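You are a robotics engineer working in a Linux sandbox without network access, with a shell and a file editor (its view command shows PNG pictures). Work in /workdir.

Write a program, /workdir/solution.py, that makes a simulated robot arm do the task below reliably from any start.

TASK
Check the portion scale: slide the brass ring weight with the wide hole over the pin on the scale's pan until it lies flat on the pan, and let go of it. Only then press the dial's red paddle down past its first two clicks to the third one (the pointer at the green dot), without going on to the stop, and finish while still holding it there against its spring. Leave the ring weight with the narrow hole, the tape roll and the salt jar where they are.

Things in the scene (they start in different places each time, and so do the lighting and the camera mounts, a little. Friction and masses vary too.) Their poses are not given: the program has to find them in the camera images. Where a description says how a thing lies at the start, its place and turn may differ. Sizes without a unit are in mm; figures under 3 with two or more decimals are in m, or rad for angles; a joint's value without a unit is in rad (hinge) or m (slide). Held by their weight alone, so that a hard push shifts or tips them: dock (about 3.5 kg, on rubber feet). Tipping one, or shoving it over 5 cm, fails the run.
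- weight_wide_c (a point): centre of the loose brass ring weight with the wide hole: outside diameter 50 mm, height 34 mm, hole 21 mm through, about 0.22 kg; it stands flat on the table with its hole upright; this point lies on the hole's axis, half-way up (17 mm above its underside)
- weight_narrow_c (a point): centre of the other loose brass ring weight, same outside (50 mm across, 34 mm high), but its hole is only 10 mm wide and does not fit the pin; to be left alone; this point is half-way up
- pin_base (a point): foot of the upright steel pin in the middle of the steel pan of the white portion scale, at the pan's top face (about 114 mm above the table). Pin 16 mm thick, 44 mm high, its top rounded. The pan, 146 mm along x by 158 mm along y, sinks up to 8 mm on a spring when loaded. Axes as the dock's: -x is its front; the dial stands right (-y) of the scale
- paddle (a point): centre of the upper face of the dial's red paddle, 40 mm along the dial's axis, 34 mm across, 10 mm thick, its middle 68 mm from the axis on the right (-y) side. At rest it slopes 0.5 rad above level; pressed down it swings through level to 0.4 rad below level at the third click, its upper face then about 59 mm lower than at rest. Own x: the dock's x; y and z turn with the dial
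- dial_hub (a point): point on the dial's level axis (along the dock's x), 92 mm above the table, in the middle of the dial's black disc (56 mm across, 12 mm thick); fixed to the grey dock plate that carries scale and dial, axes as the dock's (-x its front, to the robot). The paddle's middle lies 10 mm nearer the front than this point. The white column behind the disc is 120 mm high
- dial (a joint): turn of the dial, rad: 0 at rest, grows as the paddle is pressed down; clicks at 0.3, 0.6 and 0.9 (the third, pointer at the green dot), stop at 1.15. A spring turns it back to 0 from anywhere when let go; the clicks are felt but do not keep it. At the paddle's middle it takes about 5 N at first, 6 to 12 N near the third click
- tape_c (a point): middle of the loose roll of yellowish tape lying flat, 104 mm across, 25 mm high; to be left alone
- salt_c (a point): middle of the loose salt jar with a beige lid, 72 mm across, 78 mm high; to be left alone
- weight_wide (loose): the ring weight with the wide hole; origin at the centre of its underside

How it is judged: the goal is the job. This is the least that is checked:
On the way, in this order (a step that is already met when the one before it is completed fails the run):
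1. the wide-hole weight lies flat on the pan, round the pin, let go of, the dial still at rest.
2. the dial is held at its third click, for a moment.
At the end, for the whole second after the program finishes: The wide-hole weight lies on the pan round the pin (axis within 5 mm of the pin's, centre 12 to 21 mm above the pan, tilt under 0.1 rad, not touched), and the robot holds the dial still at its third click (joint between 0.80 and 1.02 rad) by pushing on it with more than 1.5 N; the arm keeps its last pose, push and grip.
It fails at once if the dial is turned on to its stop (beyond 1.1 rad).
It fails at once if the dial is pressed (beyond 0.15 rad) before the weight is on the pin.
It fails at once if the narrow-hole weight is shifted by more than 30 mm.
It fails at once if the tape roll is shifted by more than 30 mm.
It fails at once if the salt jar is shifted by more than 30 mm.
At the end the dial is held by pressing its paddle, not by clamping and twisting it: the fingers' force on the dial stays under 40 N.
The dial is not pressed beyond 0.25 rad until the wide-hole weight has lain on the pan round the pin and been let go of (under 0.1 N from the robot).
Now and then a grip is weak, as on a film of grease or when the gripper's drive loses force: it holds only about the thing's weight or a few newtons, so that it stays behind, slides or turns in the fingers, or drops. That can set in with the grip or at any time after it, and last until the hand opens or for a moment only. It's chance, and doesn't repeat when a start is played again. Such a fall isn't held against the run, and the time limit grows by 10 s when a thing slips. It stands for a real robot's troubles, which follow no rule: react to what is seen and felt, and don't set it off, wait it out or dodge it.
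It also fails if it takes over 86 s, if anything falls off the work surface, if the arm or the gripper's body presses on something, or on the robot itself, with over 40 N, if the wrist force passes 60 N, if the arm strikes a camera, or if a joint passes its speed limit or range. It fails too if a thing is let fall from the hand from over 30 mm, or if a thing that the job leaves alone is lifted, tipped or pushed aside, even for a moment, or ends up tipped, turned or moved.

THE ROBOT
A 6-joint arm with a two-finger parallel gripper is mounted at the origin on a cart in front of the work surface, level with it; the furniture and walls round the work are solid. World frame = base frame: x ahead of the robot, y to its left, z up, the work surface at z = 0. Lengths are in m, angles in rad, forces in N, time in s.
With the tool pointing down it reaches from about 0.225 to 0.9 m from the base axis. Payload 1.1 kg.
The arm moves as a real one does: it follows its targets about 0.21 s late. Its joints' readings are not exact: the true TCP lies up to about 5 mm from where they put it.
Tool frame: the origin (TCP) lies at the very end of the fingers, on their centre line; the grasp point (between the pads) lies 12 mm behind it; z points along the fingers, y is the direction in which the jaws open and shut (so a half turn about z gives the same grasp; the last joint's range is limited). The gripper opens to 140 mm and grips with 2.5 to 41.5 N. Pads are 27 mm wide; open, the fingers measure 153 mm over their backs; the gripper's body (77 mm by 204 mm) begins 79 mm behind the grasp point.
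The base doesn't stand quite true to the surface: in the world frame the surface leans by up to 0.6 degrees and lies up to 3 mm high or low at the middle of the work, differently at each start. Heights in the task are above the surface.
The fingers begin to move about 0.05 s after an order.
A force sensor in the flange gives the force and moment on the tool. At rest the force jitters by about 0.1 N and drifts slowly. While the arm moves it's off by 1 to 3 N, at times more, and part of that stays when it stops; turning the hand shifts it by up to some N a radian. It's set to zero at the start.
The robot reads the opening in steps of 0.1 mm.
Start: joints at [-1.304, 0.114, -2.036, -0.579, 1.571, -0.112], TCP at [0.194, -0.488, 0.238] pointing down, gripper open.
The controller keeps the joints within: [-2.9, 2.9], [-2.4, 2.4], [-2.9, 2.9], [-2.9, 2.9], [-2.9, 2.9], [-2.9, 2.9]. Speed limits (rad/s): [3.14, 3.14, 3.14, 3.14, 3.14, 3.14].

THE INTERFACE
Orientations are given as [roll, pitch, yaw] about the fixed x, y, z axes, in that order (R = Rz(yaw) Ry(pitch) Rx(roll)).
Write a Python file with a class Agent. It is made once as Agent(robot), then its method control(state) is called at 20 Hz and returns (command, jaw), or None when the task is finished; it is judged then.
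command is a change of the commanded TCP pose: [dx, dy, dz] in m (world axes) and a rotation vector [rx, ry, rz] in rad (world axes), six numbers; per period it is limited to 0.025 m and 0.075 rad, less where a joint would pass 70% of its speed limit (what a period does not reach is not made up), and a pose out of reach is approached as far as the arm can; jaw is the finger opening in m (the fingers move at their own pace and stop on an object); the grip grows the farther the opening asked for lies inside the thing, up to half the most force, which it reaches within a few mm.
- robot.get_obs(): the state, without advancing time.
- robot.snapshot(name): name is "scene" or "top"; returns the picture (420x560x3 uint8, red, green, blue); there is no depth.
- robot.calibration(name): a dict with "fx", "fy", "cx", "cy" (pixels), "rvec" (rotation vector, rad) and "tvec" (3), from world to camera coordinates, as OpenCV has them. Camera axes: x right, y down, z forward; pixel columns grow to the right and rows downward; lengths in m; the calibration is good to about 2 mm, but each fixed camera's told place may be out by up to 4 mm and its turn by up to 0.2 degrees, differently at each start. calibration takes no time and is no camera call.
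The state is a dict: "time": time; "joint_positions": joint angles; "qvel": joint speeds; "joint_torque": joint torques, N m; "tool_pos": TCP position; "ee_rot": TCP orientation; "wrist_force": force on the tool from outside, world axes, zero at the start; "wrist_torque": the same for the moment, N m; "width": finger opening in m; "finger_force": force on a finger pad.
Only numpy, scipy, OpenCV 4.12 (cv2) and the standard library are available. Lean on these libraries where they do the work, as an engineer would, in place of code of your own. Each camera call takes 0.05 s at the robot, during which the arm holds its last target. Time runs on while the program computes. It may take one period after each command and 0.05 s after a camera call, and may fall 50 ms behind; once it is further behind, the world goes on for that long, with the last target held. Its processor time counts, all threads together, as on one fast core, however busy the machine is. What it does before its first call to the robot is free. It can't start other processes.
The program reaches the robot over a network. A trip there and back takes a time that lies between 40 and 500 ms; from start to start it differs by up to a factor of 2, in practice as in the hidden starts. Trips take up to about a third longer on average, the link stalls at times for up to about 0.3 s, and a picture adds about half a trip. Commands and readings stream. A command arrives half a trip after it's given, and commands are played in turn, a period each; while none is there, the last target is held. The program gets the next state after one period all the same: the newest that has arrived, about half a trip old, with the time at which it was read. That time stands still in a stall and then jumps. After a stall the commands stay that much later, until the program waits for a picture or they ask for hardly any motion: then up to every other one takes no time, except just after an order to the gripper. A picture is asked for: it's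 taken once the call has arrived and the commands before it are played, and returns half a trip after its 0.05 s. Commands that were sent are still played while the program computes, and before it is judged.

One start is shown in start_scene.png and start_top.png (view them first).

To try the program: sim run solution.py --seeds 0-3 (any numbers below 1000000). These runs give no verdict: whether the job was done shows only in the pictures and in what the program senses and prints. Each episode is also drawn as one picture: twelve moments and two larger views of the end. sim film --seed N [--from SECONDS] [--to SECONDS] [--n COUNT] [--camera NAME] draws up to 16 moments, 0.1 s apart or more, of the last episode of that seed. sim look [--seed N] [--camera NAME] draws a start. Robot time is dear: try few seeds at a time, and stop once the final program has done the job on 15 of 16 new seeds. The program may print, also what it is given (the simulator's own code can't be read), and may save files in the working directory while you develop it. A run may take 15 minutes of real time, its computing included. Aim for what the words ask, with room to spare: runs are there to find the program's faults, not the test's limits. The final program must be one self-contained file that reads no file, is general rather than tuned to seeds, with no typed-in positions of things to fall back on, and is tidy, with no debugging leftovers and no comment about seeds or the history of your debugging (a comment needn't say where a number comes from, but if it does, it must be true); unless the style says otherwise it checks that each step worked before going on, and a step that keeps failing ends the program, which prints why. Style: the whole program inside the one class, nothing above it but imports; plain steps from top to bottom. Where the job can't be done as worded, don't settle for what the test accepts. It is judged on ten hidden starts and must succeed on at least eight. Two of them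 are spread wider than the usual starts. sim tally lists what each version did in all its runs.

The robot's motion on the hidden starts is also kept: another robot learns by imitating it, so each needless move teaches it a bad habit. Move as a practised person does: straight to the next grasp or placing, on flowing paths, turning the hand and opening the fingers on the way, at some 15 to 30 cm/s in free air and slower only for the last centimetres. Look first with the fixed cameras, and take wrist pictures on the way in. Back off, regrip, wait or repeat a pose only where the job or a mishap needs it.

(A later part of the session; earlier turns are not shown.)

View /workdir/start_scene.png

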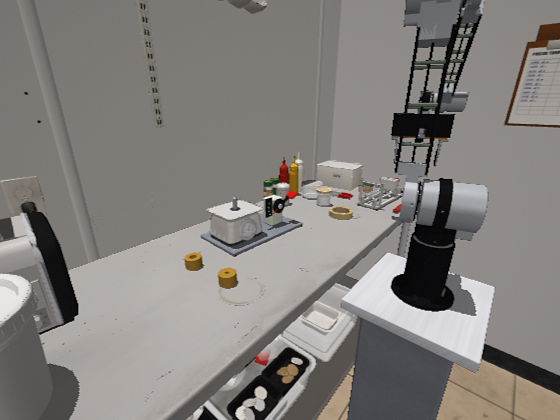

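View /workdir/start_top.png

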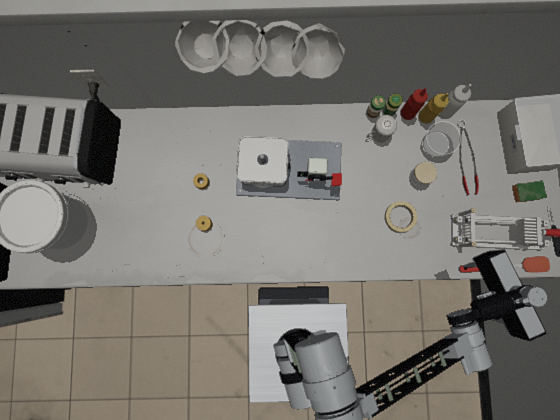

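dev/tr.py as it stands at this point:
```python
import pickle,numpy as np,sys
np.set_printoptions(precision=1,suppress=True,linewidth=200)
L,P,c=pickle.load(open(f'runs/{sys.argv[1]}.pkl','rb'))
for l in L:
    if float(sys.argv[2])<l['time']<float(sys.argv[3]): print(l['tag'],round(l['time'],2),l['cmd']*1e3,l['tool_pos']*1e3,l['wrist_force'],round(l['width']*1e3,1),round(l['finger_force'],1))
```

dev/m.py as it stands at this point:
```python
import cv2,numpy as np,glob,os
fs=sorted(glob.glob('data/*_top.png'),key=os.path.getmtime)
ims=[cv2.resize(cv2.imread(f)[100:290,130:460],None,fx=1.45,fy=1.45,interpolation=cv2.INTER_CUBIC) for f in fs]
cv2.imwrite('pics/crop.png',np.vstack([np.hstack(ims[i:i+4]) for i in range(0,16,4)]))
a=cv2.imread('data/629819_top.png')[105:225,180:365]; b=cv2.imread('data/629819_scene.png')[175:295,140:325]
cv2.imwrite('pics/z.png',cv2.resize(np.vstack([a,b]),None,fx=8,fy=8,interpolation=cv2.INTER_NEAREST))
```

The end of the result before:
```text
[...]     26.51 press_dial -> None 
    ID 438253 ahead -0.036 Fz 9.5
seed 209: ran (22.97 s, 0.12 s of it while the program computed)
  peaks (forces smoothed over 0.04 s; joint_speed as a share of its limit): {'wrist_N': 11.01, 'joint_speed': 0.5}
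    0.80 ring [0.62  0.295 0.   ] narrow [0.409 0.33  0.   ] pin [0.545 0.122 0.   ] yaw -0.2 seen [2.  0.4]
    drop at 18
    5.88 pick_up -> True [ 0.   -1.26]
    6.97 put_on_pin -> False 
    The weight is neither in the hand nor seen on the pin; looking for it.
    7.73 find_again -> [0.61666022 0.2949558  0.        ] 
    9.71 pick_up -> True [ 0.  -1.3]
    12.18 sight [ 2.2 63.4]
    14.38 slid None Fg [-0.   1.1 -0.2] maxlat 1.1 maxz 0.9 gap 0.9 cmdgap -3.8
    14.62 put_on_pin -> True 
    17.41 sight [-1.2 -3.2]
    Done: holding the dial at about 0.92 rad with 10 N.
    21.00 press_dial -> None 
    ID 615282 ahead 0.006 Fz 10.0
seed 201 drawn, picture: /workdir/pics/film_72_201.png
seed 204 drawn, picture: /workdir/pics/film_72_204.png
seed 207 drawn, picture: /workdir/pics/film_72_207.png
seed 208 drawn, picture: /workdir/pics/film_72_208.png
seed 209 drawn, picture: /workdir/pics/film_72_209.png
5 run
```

```bash
cd /workdir; python dev/tr.py 217311 23.3 25.2 | awk 'NR%2'; echo; python dev/tr.py 419230 13 15 | awk 'NR%2'
```

View /workdir/pics/film_72_201.png

```text
stand_up 23.32 [460.3 243.2  17.8] [460.6 242.9  18. ] [-0.  -0.8  1.9] 50.5 20.6
stand_up 23.42 [460.3 243.2  23.5] [460.7 242.9  18. ] [-0.4 -0.6  3.4] 50.5 20.6
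stand_up 23.5 [460.3 243.2  34.9] [460.7 242.9  17.8] [ 0.3 -0.2  1.8] 50.5 12.3
stand_up 23.61 [460.2 243.2  46.3] [460.6 242.9  17.4] [ 1.  -0.5  1.4] 50.7 11.1
stand_up 23.73 [459.8 243.   52.9] [460.5 242.9  17.3] [ 0.9 -0.7  0.3] 50.7 11.1
stand_up 23.8 [459.5 242.9  56.9] [460.3 242.8  18.3] [ 0.3 -0.6 -1.5] 50.5 11.1
stand_up 23.92 [459.1 242.7  60.1] [460.2 242.6  25.6] [ 0.6 -0.5 -1.2] 50.0 11.0
stand_up 24.02 [458.8 242.5  63. ] [461.6 243.1  38.2] [-2.1  0.2  4.7] 41.9 11.1
stand_up 24.12 [458.5 242.5  64.3] [462.  242.   45.5] [-0.1 -0.6  0.7] 29.8 1.2
stand_up 24.23 [458.5 242.5  64.3] [460.5 241.3  51. ] [ 0.1 -0.6 -0.8] 24.6 0.0
stand_up 24.32 [458.5 242.5  64.3] [460.4 241.3  55.5] [-0.1 -1.4 -0.4] 24.0 0.0
stand_up 24.43 [458.5 242.5  64.3] [460.2 241.3  59.7] [-0.3 -0.6 -0.3] 24.0 0.0
stand_up 24.52 [458.5 242.5  64.3] [460.5 241.3  63.9] [-0.7 -0.7  0.1] 24.0 0.0
stand_up 24.62 [458.5 242.5  65.7] [460.1 241.1  65.8] [-0.8 -0.1  0.4] 24.0 0.0
stand_up 24.72 [458.5 242.5  71.6] [459.3 240.9  65.7] [-0.6 -0.2  0.1] 35.9 0.0
stand_up 24.82 [458.5 242.5  83.6] [458.7 240.9  64.9] [-0.7  0.1  0.4] 56.4 0.0
stand_up 24.93 [458.5 242.5  99.9] [458.5 241.2  64.6] [-0.8 -0.  -0. ] 78.3 0.0
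stand_up 25.02 [458.5 242.5 113.8] [458.4 241.3  64.9] [-0.8 -0.8 -0.2] 83.2 0.0
stand_up 25.12 [458.5 242.5 121.6] [458.2 241.4  67.8] [-1.  -0.3 -1. ] 84.0 0.0

stand_up 13.03 [559.7 209.9 130.9] [560.1 209.1 131.8] [-0.4 -1.3  2. ] 50.4 20.7
stand_up 13.12 [559.7 209.9 134.8] [560.2 209.1 131.8] [-0.3 -1.2  3.2] 50.4 20.7
stand_up 13.22 [559.7 209.9 142.9] [560.2 209.2 131.6] [ 0.5 -0.8  2.1] 50.5 13.2
stand_up 13.32 [559.7 209.9 157.4] [560.2 209.1 131.4] [ 1.  -0.7  1.9] 50.5 12.0
stand_up 13.43 [559.7 209.9 172.5] [560.1 209.2 131.3] [ 0.9 -1.   2.2] 50.5 12.0
stand_up 13.53 [559.5 210.2 182.7] [560.1 209.2 131.2] [ 1.  -0.9  1.8] 50.5 12.0
stand_up 13.59 [556.7 214.5 187.6] [560.1 209.2 131.2] [ 0.9 -0.9  1.8] 50.5 12.0
stand_up 13.72 [550.8 223.6 187.3] [558.9 208.9 132. ] [ 0.9 -0.6 -1.1] 50.5 12.0
stand_up 13.79 [542.  236.9 182.3] [558.2 208.5 135.3] [ 0.4 -0.7 -1.5] 50.4 12.0
stand_up 13.9 [532.1 252.1 174.1] [559.6 208.3 147.8] [-0.3 -3.9  5.4] 41.9 11.4
stand_up 14.02 [532.1 252.1 174.1] [560.2 209.3 163.8] [ 0.1 -1.1 -0.4] 26.2 0.0
stand_up 14.12 [532.1 252.1 174.1] [559.8 209.7 175.2] [ 0.8 -0.9  0.7] 24.3 0.0
stand_up 14.22 [532.1 252.1 174.1] [557.8 212.8 183.3] [ 1.2 -1.4  0.2] 24.0 0.0
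stand_up 14.32 [532.1 252.1 174.1] [553.7 218.9 185.4] [ 1.4 -1.2  0.7] 24.0 0.0
stand_up 14.42 [532.1 252.1 174.5] [546.8 229.5 183. ] [ 0.6 -1.5  1. ] 24.0 0.0
stand_up 14.48 [532.1 252.1 177.7] [541.7 237.1 180.1] [ 0.4 -0.4  0.9] 24.0 0.0
stand_up 14.62 [532.1 252.1 186.6] [535.4 247.  176.8] [ 0.  -0.3  0.8] 25.6 0.0
stand_up 14.71 [532.1 252.1 201.4] [533.3 250.  175.6] [ 0.5 -0.8  0.7] 40.8 0.0
stand_up 14.82 [532.1 252.1 217.4] [532.3 251.4 174.9] [ 0.2 -1.   0.1] 65.5 0.0
stand_up 14.93 [532.1 252.1 228.3] [532.1 251.6 174.8] [ 0.3 -0.9  0. ] 81.2 0.0
```

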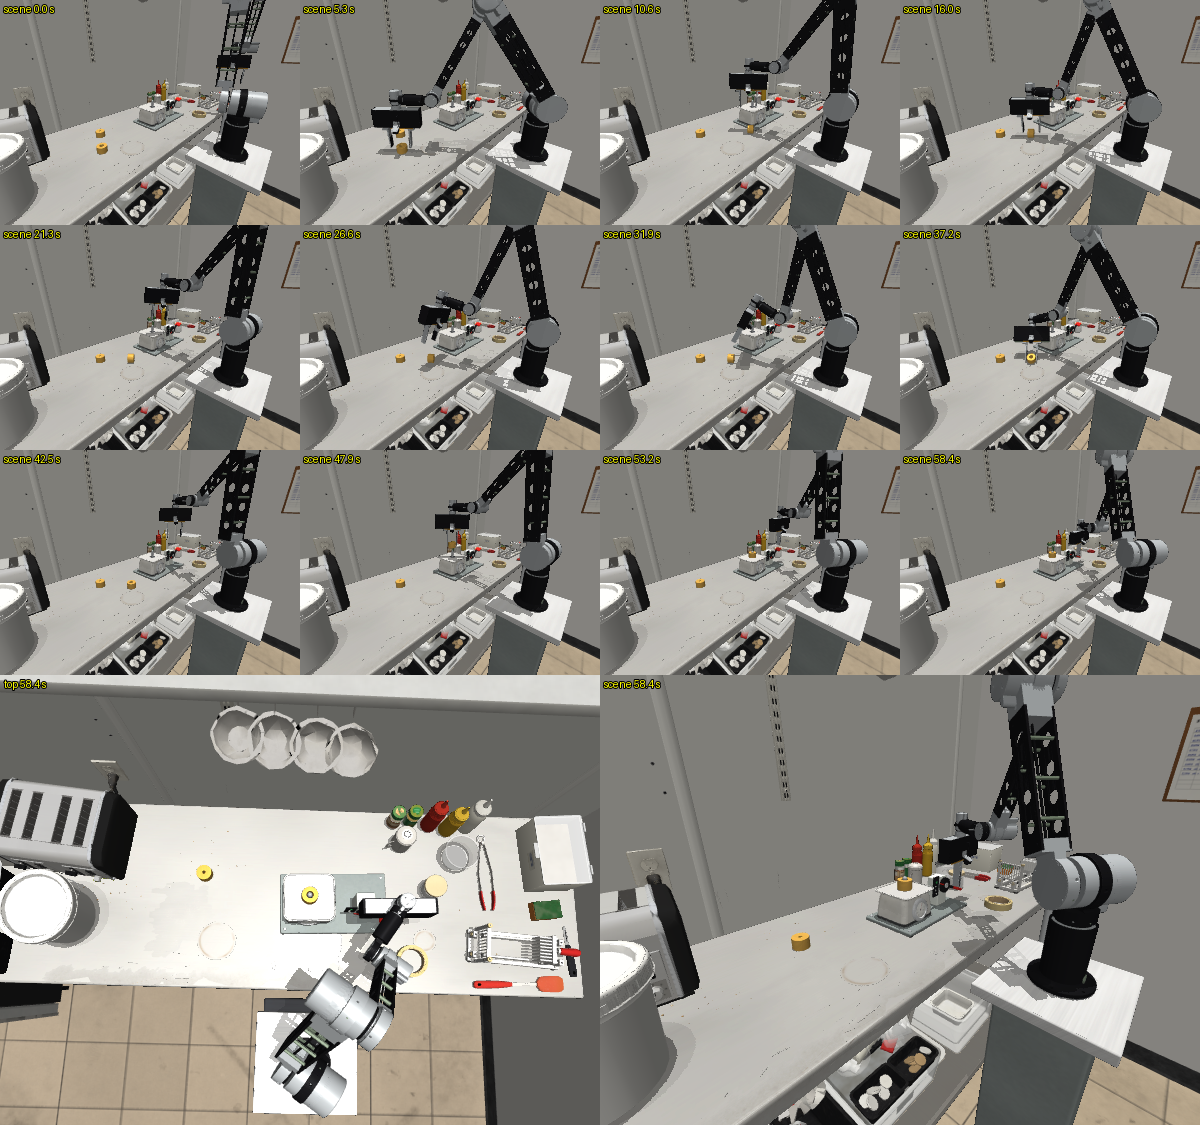

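```bash
cd /workdir; awk 'length>120' solution.py; sed -n '/after a slip/,/def fit_ring(/p' solution.py
```

```text
    # ------------------------------------------------------------------ after a slip

    def find_again(self):
        """Returns the underside centre of the lost weight, upright again, or None if it lies flat round the pin."""
        for _ in range(4):
            self.jaw = self.JAW_OPEN
            yield from self.wait(0.2)
            ring = self.ring_near_home()
            if ring is not None:
                return ring
            ring, axis = yield from self.look_for_ring()
            if axis is not None:
                yield from self.stand_up(ring, axis)
            elif np.linalg.norm((ring - self.pin)[:2]) < 0.02:
                _, height = self.ring_from_pin(self.PAN_Z + 0.02) or (0.0, 0.02)
                return None if height < 0.004 else self.pin + (self.PAN_Z + height) * self.UP
            else:
                return ring
        raise RuntimeError("the weight cannot be stood upright")

    def look_for_ring(self):
        """Looks from above until the weight is seen lying still, drawing the arm aside if it is in the way."""
        asides = [self.hub + 0.13 * self.UP, self.start]
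        seen = self.locate_ring(self.picture("top")) if self.pos[2] > self.PAN_Z else None
        for _ in range(12):
            if seen is None:
                if not asides:
                    raise RuntimeError("the weight is lost from sight")
                rot = self.hand(self.rot.as_euler("xyz")[2])
                yield from self.follow(self.route(asides.pop(0), rot, rise=0.04), rot)
            elif seen[1] is None:
                return seen
            before, seen = seen, self.locate_ring(self.picture("top"))
            if before and seen and np.linalg.norm(before[0] - seen[0]) < 0.003:
                return seen
        raise RuntimeError("the weight does not come to rest")

    def stand_up(self, ring, axis):
        """Grips the weight that lies on its side, and sets it down turned so far that it settles on its face."""
        tilt, yaws = 0.55, self.yaws(ring)
        grasp = self.choose_grasp(ring, [yaws[0] + (axis - yaws[0]) % np.pi], (-tilt, tilt))
        spot = self.open_spot()
        if grasp is not None:
            if (yield from self.grip(ring, grasp)):
                lean = -np.sign(self.rot.as_euler("xyz")[1]) * tilt
                yield from self.set_down(spot - 0.004 * self.UP, lean)
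            return
        # No room for that here: bring it into the open first, gripped as squarely as there is room for.
        square = yaws[np.cos(4 * (yaws - axis)) > 0.7]
        if (yield from self.grip(ring, self.choose_grasp(ring, square) or self.choose_grasp(ring, yaws))):
            yield from self.set_down(spot, self.rot.as_euler("xyz")[1])

    def open_spot(self):
        """The roomiest place on the table between where the weights and the pin were found."""
        known = np.array([self.home, self.narrow, self.pin])
        xs, ys = np.linspace(known.min(axis=0), known.max(axis=0), 12).T[:2]
        spots = np.array(list(itertools.product(xs, ys, [0.0])))
        return spots[np.argmax(self.clearance(spots[:, None]))]

    def set_down(self, spot, lean):
        """Puts the held weight down on the table, with the hand leaning as told."""
        grasp = self.choose_grasp(spot, self.yaws(spot), [lean])
        if grasp is None:
            raise RuntimeError("there is no room to set the weight down")
        tcp, rot = grasp
        if (yield from self.carry(tcp + 0.025 * self.UP, rot, drop=0.02)):
            yield from self.settle()
            yield from self.slide_down(tcp)
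        yield from self.let_go()
        yield from self.follow([self.pos, self.pos + 0.06 * self.UP])

    # ------------------------------------------------------------------ moving

    def command(self, pos, rot=None):
        rot = self.rot if rot is None else rot
        change = np.r_[pos - self.pos, (rot * self.rot.inv()).as_rotvec()]
        self.pos, self.rot = np.array(pos), rot
        return change, self.jaw

    def wait(self, seconds, until=lambda: False):
        for _ in range(round(seconds / self.PERIOD)):
            if until():
                return
            yield self.command(self.pos)

    def settle(self):
        yield from self.wait(2.0, until=lambda: self.at_rest()
                             and np.linalg.norm(self.state["tool_pos"] - self.pos) < 0.004)

    def at_rest(self):
        return np.abs(self.state["qvel"]).max() < 0.015

    def holding(self):
        return 0.03 < self.state["width"] < 0.065 and self.state["finger_force"] > 0.1

    @staticmethod
    def ease(share):
        share = np.clip(share, 0, 1)
        return share * share * (3 - 2 * share)

    @staticmethod
    def hand(yaw, lean=0.0):
        """The hand pointing down, its body leaning towards its own x."""
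        return Rotation.from_euler("xyz", np.stack(np.broadcast_arrays(np.pi, lean, yaw), axis=-1))

    def turning(self, path, rot):
        """Distance along a path, and the hand's turn at each point; it turns only well away from the ends."""
        along = np.r_[0, np.cumsum(np.linalg.norm(np.diff(path, axis=0), axis=1))]
        margin = min(0.05, along[-1] / 4)
        share = self.ease((along - margin) / (along[-1] - 2 * margin))
        return along, np.outer(share, (rot * self.rot.inv()).as_rotvec())

    def follow(self, path, rot=None, speed=SPEED, abort=lambda: False, shut=False):
        """Runs along a path in one smooth stroke; returns False if it was broken off."""
        path = np.asarray(path)
        if len(path) == 2:
            path = np.linspace(*path, 40)
        along, turn = self.turning(path, self.rot if rot is None else rot)
        tangent = np.gradient(path, along, axis=0)
        bend = np.linalg.norm(np.gradient(tangent, along, axis=0), axis=1)
        twist = np.linalg.norm(np.gradient(turn, along, axis=0), axis=1)
        limit = np.minimum(np.sqrt(self.ACCEL / (bend + 1e-6)), self.TURN_RATE / (twist + 1e-6)).clip(max=speed)
        limit[[0, -1]] = 0
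        pace = np.sqrt((limit ** 2 + 2 * self.ACCEL * np.abs(along[:, None] - along)).min(axis=1))
        times = np.r_[0, np.cumsum(2 * np.diff(along) / (pace[1:] + pace[:-1]))]
        marks = np.interp(np.arange(0, times[-1] + self.PERIOD, self.PERIOD), times, along)
        marks = np.convolve(np.pad(marks, 2, "edge"), np.ones(3) / 3, "valid")[1:]
        start, poses = self.rot, np.c_[path, turn]
        for mark in marks:
            if abort():
                return False
            pose = np.array([np.interp(mark, along, column) for column in poses.T])
            if shut and mark > 0.4 * along[-1]:
                self.jaw = 0.0
            yield self.command(pose[:3], Rotation.from_rotvec(pose[3:]) * start)
        return True

    def route(self, goal, rot, rise=0.0, drop=0.0, loaded=False):
        """The shortest arch to the goal that keeps clear of things, with straight ends if asked for."""
        a, b = self.pos + rise * self.UP, goal + drop * self.UP
        t = np.linspace(0, 1, 60)[:, None]
        points = self.hand_points(loaded)
        best, best_cost = None, np.inf
        for lift, fall in itertools.product((0.0, 0.04, 0.08, 0.12, 0.17, 0.22, 0.28), repeat=2):
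            if (rise and not lift) or (drop and not fall):
                continue
            c, d = a + lift * self.UP, b + fall * self.UP
            arch = (1 - t) ** 3 * a + 3 * t * (1 - t) * ((1 - t) * c + t * d) + t ** 3 * b
            path = np.vstack([np.linspace(self.pos, a, 8)[:-1 if rise else 0], arch,
                              np.linspace(b, goal, 8)[1 if drop else 8:]])
            along, turn = self.turning(path, rot)
            if along[-1] > best_cost:
                continue
            turned = (Rotation.from_rotvec(turn[::3]) * self.rot).as_matrix()
            room = self.clearance(path[::3, None] + points @ turned.transpose(0, 2, 1))
            # Near either end the path may be as tight as that end is.
            needed = np.minimum(room[0] + 0.15 * along[::3], room[-1] + 0.15 * (along[-1] - along[::3]))
            cost = along[-1] + 30 * np.max(np.minimum(needed - 0.008, 0.025) - room).clip(0)
            if cost < best_cost:
                best, best_cost = path, cost
        return best

    def hand_points(self, loaded=False):
        """Points on the open fingers, the body's underside and the bracket at its side, in the tool frame."""
        y = self.JAW_OPEN / 2 + self.FINGER
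        points = list(itertools.product((-self.PAD_HALF, 0, self.PAD_HALF), (-y, y), (0, -0.03, -0.06)))
        points += itertools.product((-0.0385, 0.0385), np.linspace(-0.102, 0.102, 7), [-0.091])
        points += itertools.product([-0.075], (-0.015, 0.015), [-0.085])
        if loaded:
            round_ = np.arange(8) * np.pi / 4
            rim = self.RING_R * np.c_[np.cos(round_), np.sin(round_), np.zeros(8)]
            points += list(self.rot.inv().apply(rim + self.in_hand))
        return np.array(points)

    def clearance(self, points):
        """Least distance of each set of world points from the scale, the dial and the other weight."""
        x, y, z = np.moveaxis((points - self.pin) @ self.dock.as_matrix(), -1, 0)
        gaps = [(np.linalg.norm(points[..., :2] - self.narrow[:2], axis=-1) - self.RING_R, 0 * z, z - self.RING_H)]
        for x0, x1, y0, y1, top in (self.PLATE, self.SCALE, self.PIN, self.DIAL):
            gaps.append((np.maximum(x0 - x, x - x1), np.maximum(y0 - y, y - y1), z - top))
        gaps = np.array(gaps)
        distance = np.linalg.norm(gaps.clip(0), axis=1) + gaps.max(axis=1).clip(max=0)
        return distance.min(axis=(0, -1))

    @staticmethod
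    def yaws(point):
        """Hand yaws for every direction of the jaw at a point, within the last joint's range."""
        return np.arctan2(point[1], point[0]) - 2.6 + np.arange(0, np.pi, 0.05)

    def choose_grasp(self, ring, yaws, leans=(0.0, -0.35, 0.35, 0.6)):
        """TCP and turn for holding a weight that stands at a point, or None if there is no room.

        Liked best is room all round, the hand upright and the jaw across the scene camera's view.
        """
        point = ring + self.GRIP_Z * self.UP
        yaw, lean = np.array(list(itertools.product(yaws, leans))).T
        rots = self.hand(yaw, lean)
        tcps = point + np.outer(0.008 * abs(lean), self.UP) + rots.apply([0, 0, self.PAD_DEPTH])
        points = tcps[:, None] + self.hand_points() @ rots.as_matrix().transpose(0, 2, 1)
        room = self.clearance(points)
        side = self.side(self.pin)
        cost = (yaw - np.arctan2(-side[0], side[1])) ** 2 + 4 * abs(lean) + 150 * (0.02 - room).clip(0)
        cost += 2 * self.over_furniture(point + 1.2 * (points - point)).any(axis=1)
        best = np.argmin(cost + 100 * (room < 0.002))
        return (tcps[best], rots[best]) if room[best] >= 0.002 else None

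    # ------------------------------------------------------------------ seeing

    def picture(self, name):
        image = self.robot.snapshot(name).astype(np.float32)
        self.state = self.robot.get_obs()
        return image

    def find_dock(self, image):
        """Finds the pin's dark flange and the red paddle, as the pair that lies the right way apart."""
        pins = self.spot(image.mean(axis=2), self.PAN_Z, 0.044, lambda x, y: np.hypot(x, y) > self.FLANGE_R, 3)
        paddles = self.spot(self.redness(image), self.PADDLE_Z, 0.034,
                            lambda x, y: (abs(x) < 0.02) & (abs(y) < 0.016), 4)
        pairs = [(s + t, pin, paddle) for (s, pin), (t, paddle) in itertools.product(pins, paddles)
                 if abs(np.linalg.norm(pin - paddle) - self.PADDLE_RANGE) < 0.012 and min(s, t) > 0.6]
        if not pairs:
            raise RuntimeError("the scale's pin and the dial's paddle are not to be seen")
        _, pin, paddle = max(pairs, key=lambda pair: pair[0])

        pixels, rays = self.patch(self.top, image.mean(axis=2), np.r_[pin, self.PAN_Z], [0.028, 0.028, 0])

        def misfit(x):
            centre, shadow = pin + x[:2], self.pin_shadow(self.top, rays, pin + x[:2], self.PAN_Z, x[2:])
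            return self.unexplained(pixels, [
                [self.cylinder(self.top, rays, centre, 0.006, self.PIN_TOP - 0.004, 0)],
                [self.cylinder(self.top, rays, centre, self.PIN_R, self.PAN_Z, 0.036)],
                [self.cylinder(self.top, rays, centre, self.FLANGE_R, self.PAN_Z, 0), shadow], [shadow]])

        starts = [np.array([0, 0, 0.025 * np.cos(a), 0.025 * np.sin(a)]) for a in np.arange(12) * np.pi / 6]
        x = self.fit(misfit, min(starts, key=lambda x: np.abs(misfit(x)).sum()))
        self.pin, self.shadow = np.r_[pin + x[:2], 0], x[2:]
        self.dock_yaw = np.arctan2(*(paddle - self.pin[:2])[::-1]) - self.PADDLE_BEARING
        self.dock = Rotation.from_euler("z", self.dock_yaw)
        reach = self.LEVER * np.cos(self.REST_SLOPE) - 0.005 * np.sin(self.REST_SLOPE)
        self.hub = np.r_[paddle, self.HUB_Z] + self.dock.apply([0, reach, 0])

    def fit_pin_from_side(self, image):
        """Where the scene camera puts the pin's foot: sideways and upwards of where the top camera does."""
        side, foot = self.side(self.pin), self.pin + self.PAN_Z * self.UP
        pixels, rays = self.patch(self.scene, image.mean(axis=2), foot + 0.005 * self.UP, [0.03, 0.03, 0.025])
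        across = rays @ side / np.linalg.norm(rays[..., :2], axis=-1)

        def cover(x, radius, height):
            return self.cylinder(self.scene, rays, foot + x[0] * side, radius, self.PAN_Z + x[1], height)

        def misfit(x, weight):
            shadow = self.pin_shadow(self.scene, rays, (foot + x[0] * side)[:2], self.PAN_Z + x[1], self.shadow)
            return self.unexplained(pixels, [[cover(x, self.PIN_R, 0.04), 100 * across],
                                             [cover(x, self.FLANGE_R, 0), shadow], [shadow]], weight)

        def darkness(x):
            shape, round_ = cover(x, self.FLANGE_R, 0), cover(x, 0.034, 0)
            around = round_ * (1 - np.maximum(shape, cover(x, self.PIN_R, 0.04)))
            return np.average(pixels, weights=around) - np.average(pixels, weights=shape)

        start = max(itertools.product(np.arange(-0.012, 0.0121, 0.003), repeat=2), key=darkness)
        weight = cover(start, 0.04, 0)
        return self.fit(lambda x: misfit(x, weight), np.array(start))

    def reconcile_cameras(self):
        """Both cameras are a little off: moves the top one, and what it saw, part of the way to the nearer one."""
        share = 0.6
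        shift = share * self.pin_seen[0] * self.side(self.pin)
        self.top["matrix"][:, 3] -= self.top["matrix"][:, :3] @ shift
        for point in (self.top["eye"], self.pin, self.hub):
            point += shift
        self.pin_seen[0] *= 1 - share

    def locate_ring(self, image):
        """Finds the wide-hole weight wherever it has fallen, as brass that was not there at first.

        Returns the point under its centre and, if it lies on its side, the yaw of its axis; None if not seen.
        """
        before = self.brassiness(self.first_top)
        hole = np.zeros(before.shape, np.uint8)
        cv2.circle(hole, self.pixel(self.top, self.home + 0.017 * self.UP).tolist(), 12, 1, -1)
        new = (self.brassiness(image) - cv2.inpaint(before, hole, 3, cv2.INPAINT_NS)).clip(0)
        # A faint pattern replaces what is unchanged, since a blank area would match any shape.
        new = np.where(new > 12, new, np.indices(new.shape).sum(axis=0) % 7).astype(np.float32)

        finds = [(*find, None) for find in self.spot(new, self.RING_H, 0.036, self.upright_shape, 2)]
        for axis in np.arange(0, np.pi, np.pi / 18):
            c, s = np.cos(axis), np.sin(axis)
            finds += [(*find, axis) for find in self.spot(
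                new, self.RING_H, 0.036, lambda x, y: (abs(c * x + s * y) < 0.018) & (abs(c * y - s * x) < 0.024), 1)]
        finds.sort(key=lambda find: -find[0])
        for rank, (score, xy, axis) in enumerate(finds):
            if score < 0.8 or any(np.linalg.norm(xy - better[1]) < 0.03 for better in finds[:rank]):
                continue
            eye = self.top["eye"]
            for x0, x1, y0, y1, level in (self.SCALE, self.PLATE, (-np.inf, np.inf, -np.inf, np.inf, 0.0)):
                z = level + (self.RING_H if axis is None else self.RING_R)
                at = eye[:2] + (xy - eye[:2]) * (eye[2] - z) / (eye[2] - self.RING_H)
                x, y, _ = self.dock.inv().apply(np.r_[at, 0] - self.pin)
                if x0 < x < x1 and y0 < y < y1:
                    break
            if axis is not None:
                return np.r_[at, level], axis
            ring, hole = self.fit_ring(image, at, level)
            if hole > self.HOLE_BETWEEN or level > 0:
                return ring, None
            self.narrow = ring
        return None

    def upright_shape(self, x, y):
        return (np.hypot(x, y) < self.RING_R) & (np.hypot(x, y) > self.HOLE_BETWEEN)

    def fit_ring(self, image, xy, level):
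```

```bash
cd /workdir; sim run solution.py --seeds 1000-1007 | tee f1.txt | grep -v printed; sim run solution.py --seeds 1008-1015 | tee f2.txt | grep -v printed; python - <<'E'
import re,cv2,numpy as np
fs=re.findall(r'picture: (\S+)',open('f1.txt').read()+open('f2.txt').read()); T=[]
for f in fs:
    im=cv2.imread(f); T.append(np.vstack([cv2.resize(im[800:990,160:480],(465,276),interpolation=cv2.INTER_CUBIC),cv2.resize(im[850:950,815:1015],(465,232),interpolation=cv2.INTER_CUBIC)]))
cv2.imwrite('pics/z.png',np.vstack([np.hstack(T[i:i+4]) for i in range(0,16,4)]))
E
rm f1.txt f2.txt; sim tally | tail -8
```

View /workdir/pics/z.png

```text
seed 1000: ran (18.47 s, 0.18 s of it while the program computed)
  peaks (forces smoothed over 0.04 s; joint_speed as a share of its limit): {'wrist_N': 10.95, 'joint_speed': 0.52}
    Done: holding the dial at about 0.91 rad with 8 N.
seed 1001: ran (18.14 s, 0.19 s of it while the program computed)
  peaks (forces smoothed over 0.04 s; joint_speed as a share of its limit): {'wrist_N': 10.42, 'joint_speed': 0.49}
    Done: holding the dial at about 0.90 rad with 6 N.
seed 1002: ran (17.81 s, 0.15 s of it while the program computed)
  peaks (forces smoothed over 0.04 s; joint_speed as a share of its limit): {'wrist_N': 10.34, 'joint_speed': 0.53}
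    Done: holding the dial at about 0.90 rad with 6 N.
seed 1003: ran (19.87 s, 0.18 s of it while the program computed)
  peaks (forces smoothed over 0.04 s; joint_speed as a share of its limit): {'wrist_N': 11.04, 'joint_speed': 0.53}
    Done: holding the dial at about 0.92 rad with 9 N.
seed 1004: ran (19.91 s, 0.12 s of it while the program computed)
  peaks (forces smoothed over 0.04 s; joint_speed as a share of its limit): {'wrist_N': 11.25, 'joint_speed': 0.5}
    Done: holding the dial at about 0.90 rad with 7 N.
seed 1005: ran (20.59 s, 0.11 s of it while the program computed)
  peaks (forces smoothed over 0.04 s; joint_speed as a share of its limit): {'wrist_N': 11.7, 'joint_speed': 0.49}
    Done: holding the dial at about 0.89 rad with 7 N.
seed 1006: ran (19.92 s, 0.11 s of it while the program computed)
  peaks (forces smoothed over 0.04 s; joint_speed as a share of its limit): {'wrist_N': 11.51, 'joint_speed': 0.49}
    Done: holding the dial at about 0.92 rad with 10 N.
seed 1007: ran (20.93 s, 0.2 s of it while the program computed)
  peaks (forces smoothed over 0.04 s; joint_speed as a share of its limit): {'wrist_N': 10.72, 'joint_speed': 0.55}
    Done: holding the dial at about 0.91 rad with 7 N.
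seed 1000 drawn, picture: /workdir/pics/film_80_1000.png
seed 1001 drawn, picture: /workdir/pics/film_80_1001.png
seed 1002 drawn, picture: /workdir/pics/film_80_1002.png
seed 1003 drawn, picture: /workdir/pics/film_80_1003.png
seed 1004 drawn, picture: /workdir/pics/film_80_1004.png
seed 1005 drawn, picture: /workdir/pics/film_80_1005.png
seed 1006 drawn, picture: /workdir/pics/film_80_1006.png
seed 1007 drawn, picture: /workdir/pics/film_80_1007.png
8 run
seed 1008: ran (18.16 s, 0.12 s of it while the program computed)
  peaks (forces smoothed over 0.04 s; joint_speed as a share of its limit): {'wrist_N': 10.19, 'joint_speed': 0.51}
    Done: holding the dial at about 0.91 rad with 8 N.
seed 1009: ran (19.8 s, 0.11 s of it while the program computed)
  peaks (forces smoothed over 0.04 s; joint_speed as a share of its limit): {'wrist_N': 10.87, 'joint_speed': 0.5}
    Done: holding the dial at about 0.90 rad with 7 N.
seed 1010: ran (18.03 s, 0.12 s of it while the program computed)
  peaks (forces smoothed over 0.04 s; joint_speed as a share of its limit): {'wrist_N': 11.31, 'joint_speed': 0.51}
    Done: holding the dial at about 0.92 rad with 10 N.
seed 1011: ran (17.45 s, 0.12 s of it while the program computed)
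  peaks (forces smoothed over 0.04 s; joint_speed as a share of its limit): {'wrist_N': 10.78, 'joint_speed': 0.38}
    Done: holding the dial at about 0.91 rad with 8 N.
seed 1012: ran (19.78 s, 0.21 s of it while the program computed)
  peaks (forces smoothed over 0.04 s; joint_speed as a share of its limit): {'wrist_N': 10.38, 'joint_speed': 0.51}
    Done: holding the dial at about 0.93 rad with 10 N.
seed 1013: ran (18.84 s, 0.11 s of it while the program computed)
  peaks (forces smoothed over 0.04 s; joint_speed as a share of its limit): {'wrist_N': 11.14, 'joint_speed': 0.52}
    Done: holding the dial at about 0.91 rad with 8 N.
seed 1014: ran (17.91 s, 0.1 s of it while the program computed)
  peaks (forces smoothed over 0.04 s; joint_speed as a share of its limit): {'wrist_N': 11.18, 'joint_speed': 0.48}
    Done: holding the dial at about 0.91 rad with 9 N.
seed 1015: ran (18.59 s, 0.1 s of it while the program computed)
  peaks (forces smoothed over 0.04 s; joint_speed as a share of its limit): {'wrist_N': 13.01, 'joint_speed': 0.43}
    Done: holding the dial at about 0.93 rad with 11 N.
seed 1008 drawn, picture: /workdir/pics/film_88_1008.png
seed 1009 drawn, picture: /workdir/pics/film_88_1009.png
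seed 1010 drawn, picture: /workdir/pics/film_88_1010.png
seed 1011 drawn, picture: /workdir/pics/film_88_1011.png
seed 1012 drawn, picture: /workdir/pics/film_88_1012.png
seed 1013 drawn, picture: /workdir/pics/film_88_1013.png
seed 1014 drawn, picture: /workdir/pics/film_88_1014.png
seed 1015 drawn, picture: /workdir/pics/film_88_1015.png
8 run
version 5, dev/logged.py: 6 runs, on seeds 0-5; peak wrist force 20 N, highest fall 97 mm, largest shift of a thing to be left alone 0 mm
version 6, dev/logged.py: 6 runs, on seeds 0-5; peak wrist force 44 N, highest fall 49 mm, largest shift of a thing to be left alone 0 mm
version 7, dev/logged.py: 3 runs, on seeds 0,3,7; peak wrist force 32 N, highest fall 4 mm, largest shift of a thing to be left alone 0 mm
version 8, dev/logged.py: 2 runs, on seeds 0,7; peak wrist force 25 N, highest fall 1 mm, largest shift of a thing to be left alone 0 mm
version 9, dev/logged.py: 12 runs, on seeds 100-111; peak wrist force 16 N, highest fall 0 mm, largest shift of a thing to be left alone 0 mm
version 10, dev/logged.py: 8 runs, on seeds 5,200-206; peak wrist force 18 N, highest fall 108 mm, largest shift of a thing to be left alone 0 mm
version 11, dev/logged.py: 5 runs, on seeds 201,204,207-209; peak wrist force 18 N, highest fall 108 mm, largest shift of a thing to be left alone 0 mm
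version 12, solution.py as it stands: 16 runs, on seeds 1000-1015; peak wrist force 13 N, highest fall 0 mm, largest shift of a thing to be left alone 0 mm
```

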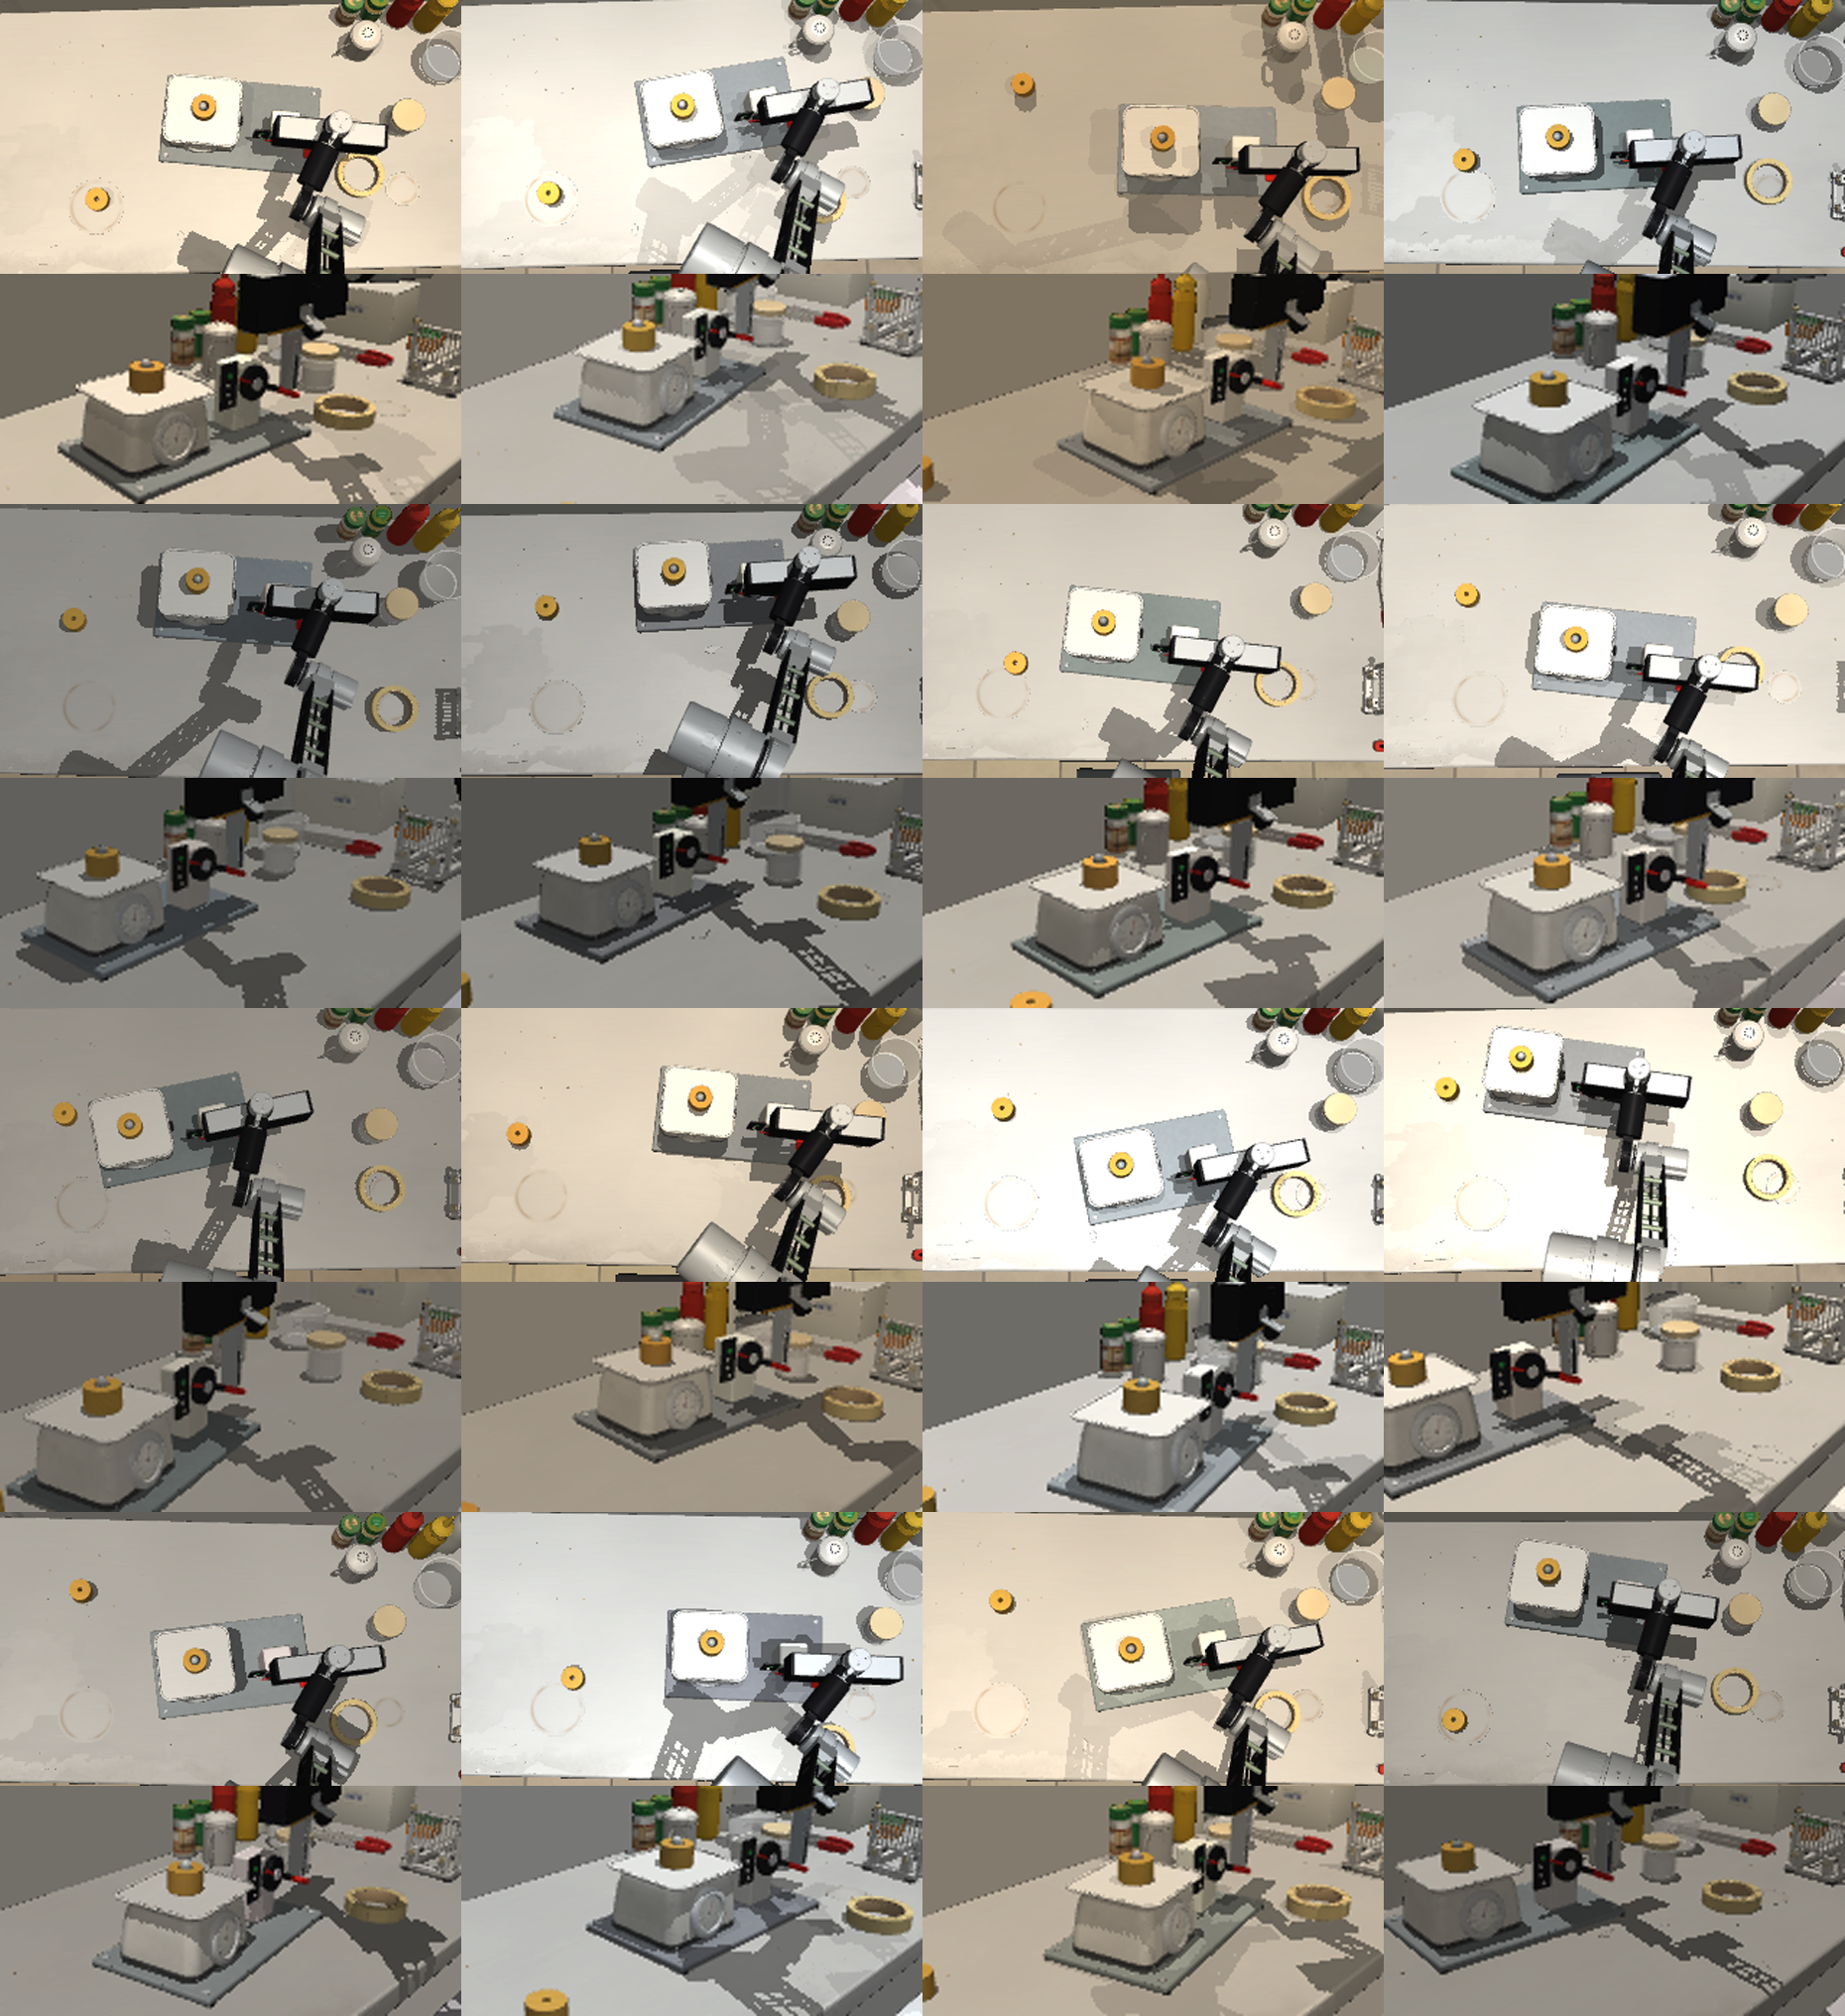

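```bash
cd /workdir; sim tally; grep -nE "open\(|seed|pickle" solution.py; rm -rf __pycache__; wc -l solution.py
```

```text
version 1, dev/grab.py: 16 runs, on seeds 0-15; peak wrist force 0 N, highest fall 0 mm, largest shift of a thing to be left alone 0 mm
version 2, dev/v0.py: 1 runs, on seeds 0; peak wrist force 16 N, highest fall 0 mm, largest shift of a thing to be left alone 0 mm
version 3, dev/logged.py: 5 runs, on seeds 1-5; peak wrist force 13 N, highest fall 0 mm, largest shift of a thing to be left alone 0 mm
version 4, dev/logged.py: 8 runs, on seeds 6-13; peak wrist force 13 N, highest fall 0 mm, largest shift of a thing to be left alone 0 mm
version 5, dev/logged.py: 6 runs, on seeds 0-5; peak wrist force 20 N, highest fall 97 mm, largest shift of a thing to be left alone 0 mm
version 6, dev/logged.py: 6 runs, on seeds 0-5; peak wrist force 44 N, highest fall 49 mm, largest shift of a thing to be left alone 0 mm
version 7, dev/logged.py: 3 runs, on seeds 0,3,7; peak wrist force 32 N, highest fall 4 mm, largest shift of a thing to be left alone 0 mm
version 8, dev/logged.py: 2 runs, on seeds 0,7; peak wrist force 25 N, highest fall 1 mm, largest shift of a thing to be left alone 0 mm
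version 9, dev/logged.py: 12 runs, on seeds 100-111; peak wrist force 16 N, highest fall 0 mm, largest shift of a thing to be left alone 0 mm
version 10, dev/logged.py: 8 runs, on seeds 5,200-206; peak wrist force 18 N, highest fall 108 mm, largest shift of a thing to be left alone 0 mm
version 11, dev/logged.py: 5 runs, on seeds 201,204,207-209; peak wrist force 18 N, highest fall 108 mm, largest shift of a thing to be left alone 0 mm
version 12, solution.py as it stands: 16 runs, on seeds 1000-1015; peak wrist force 13 N, highest fall 0 mm, largest shift of a thing to be left alone 0 mm
722 solution.py
```

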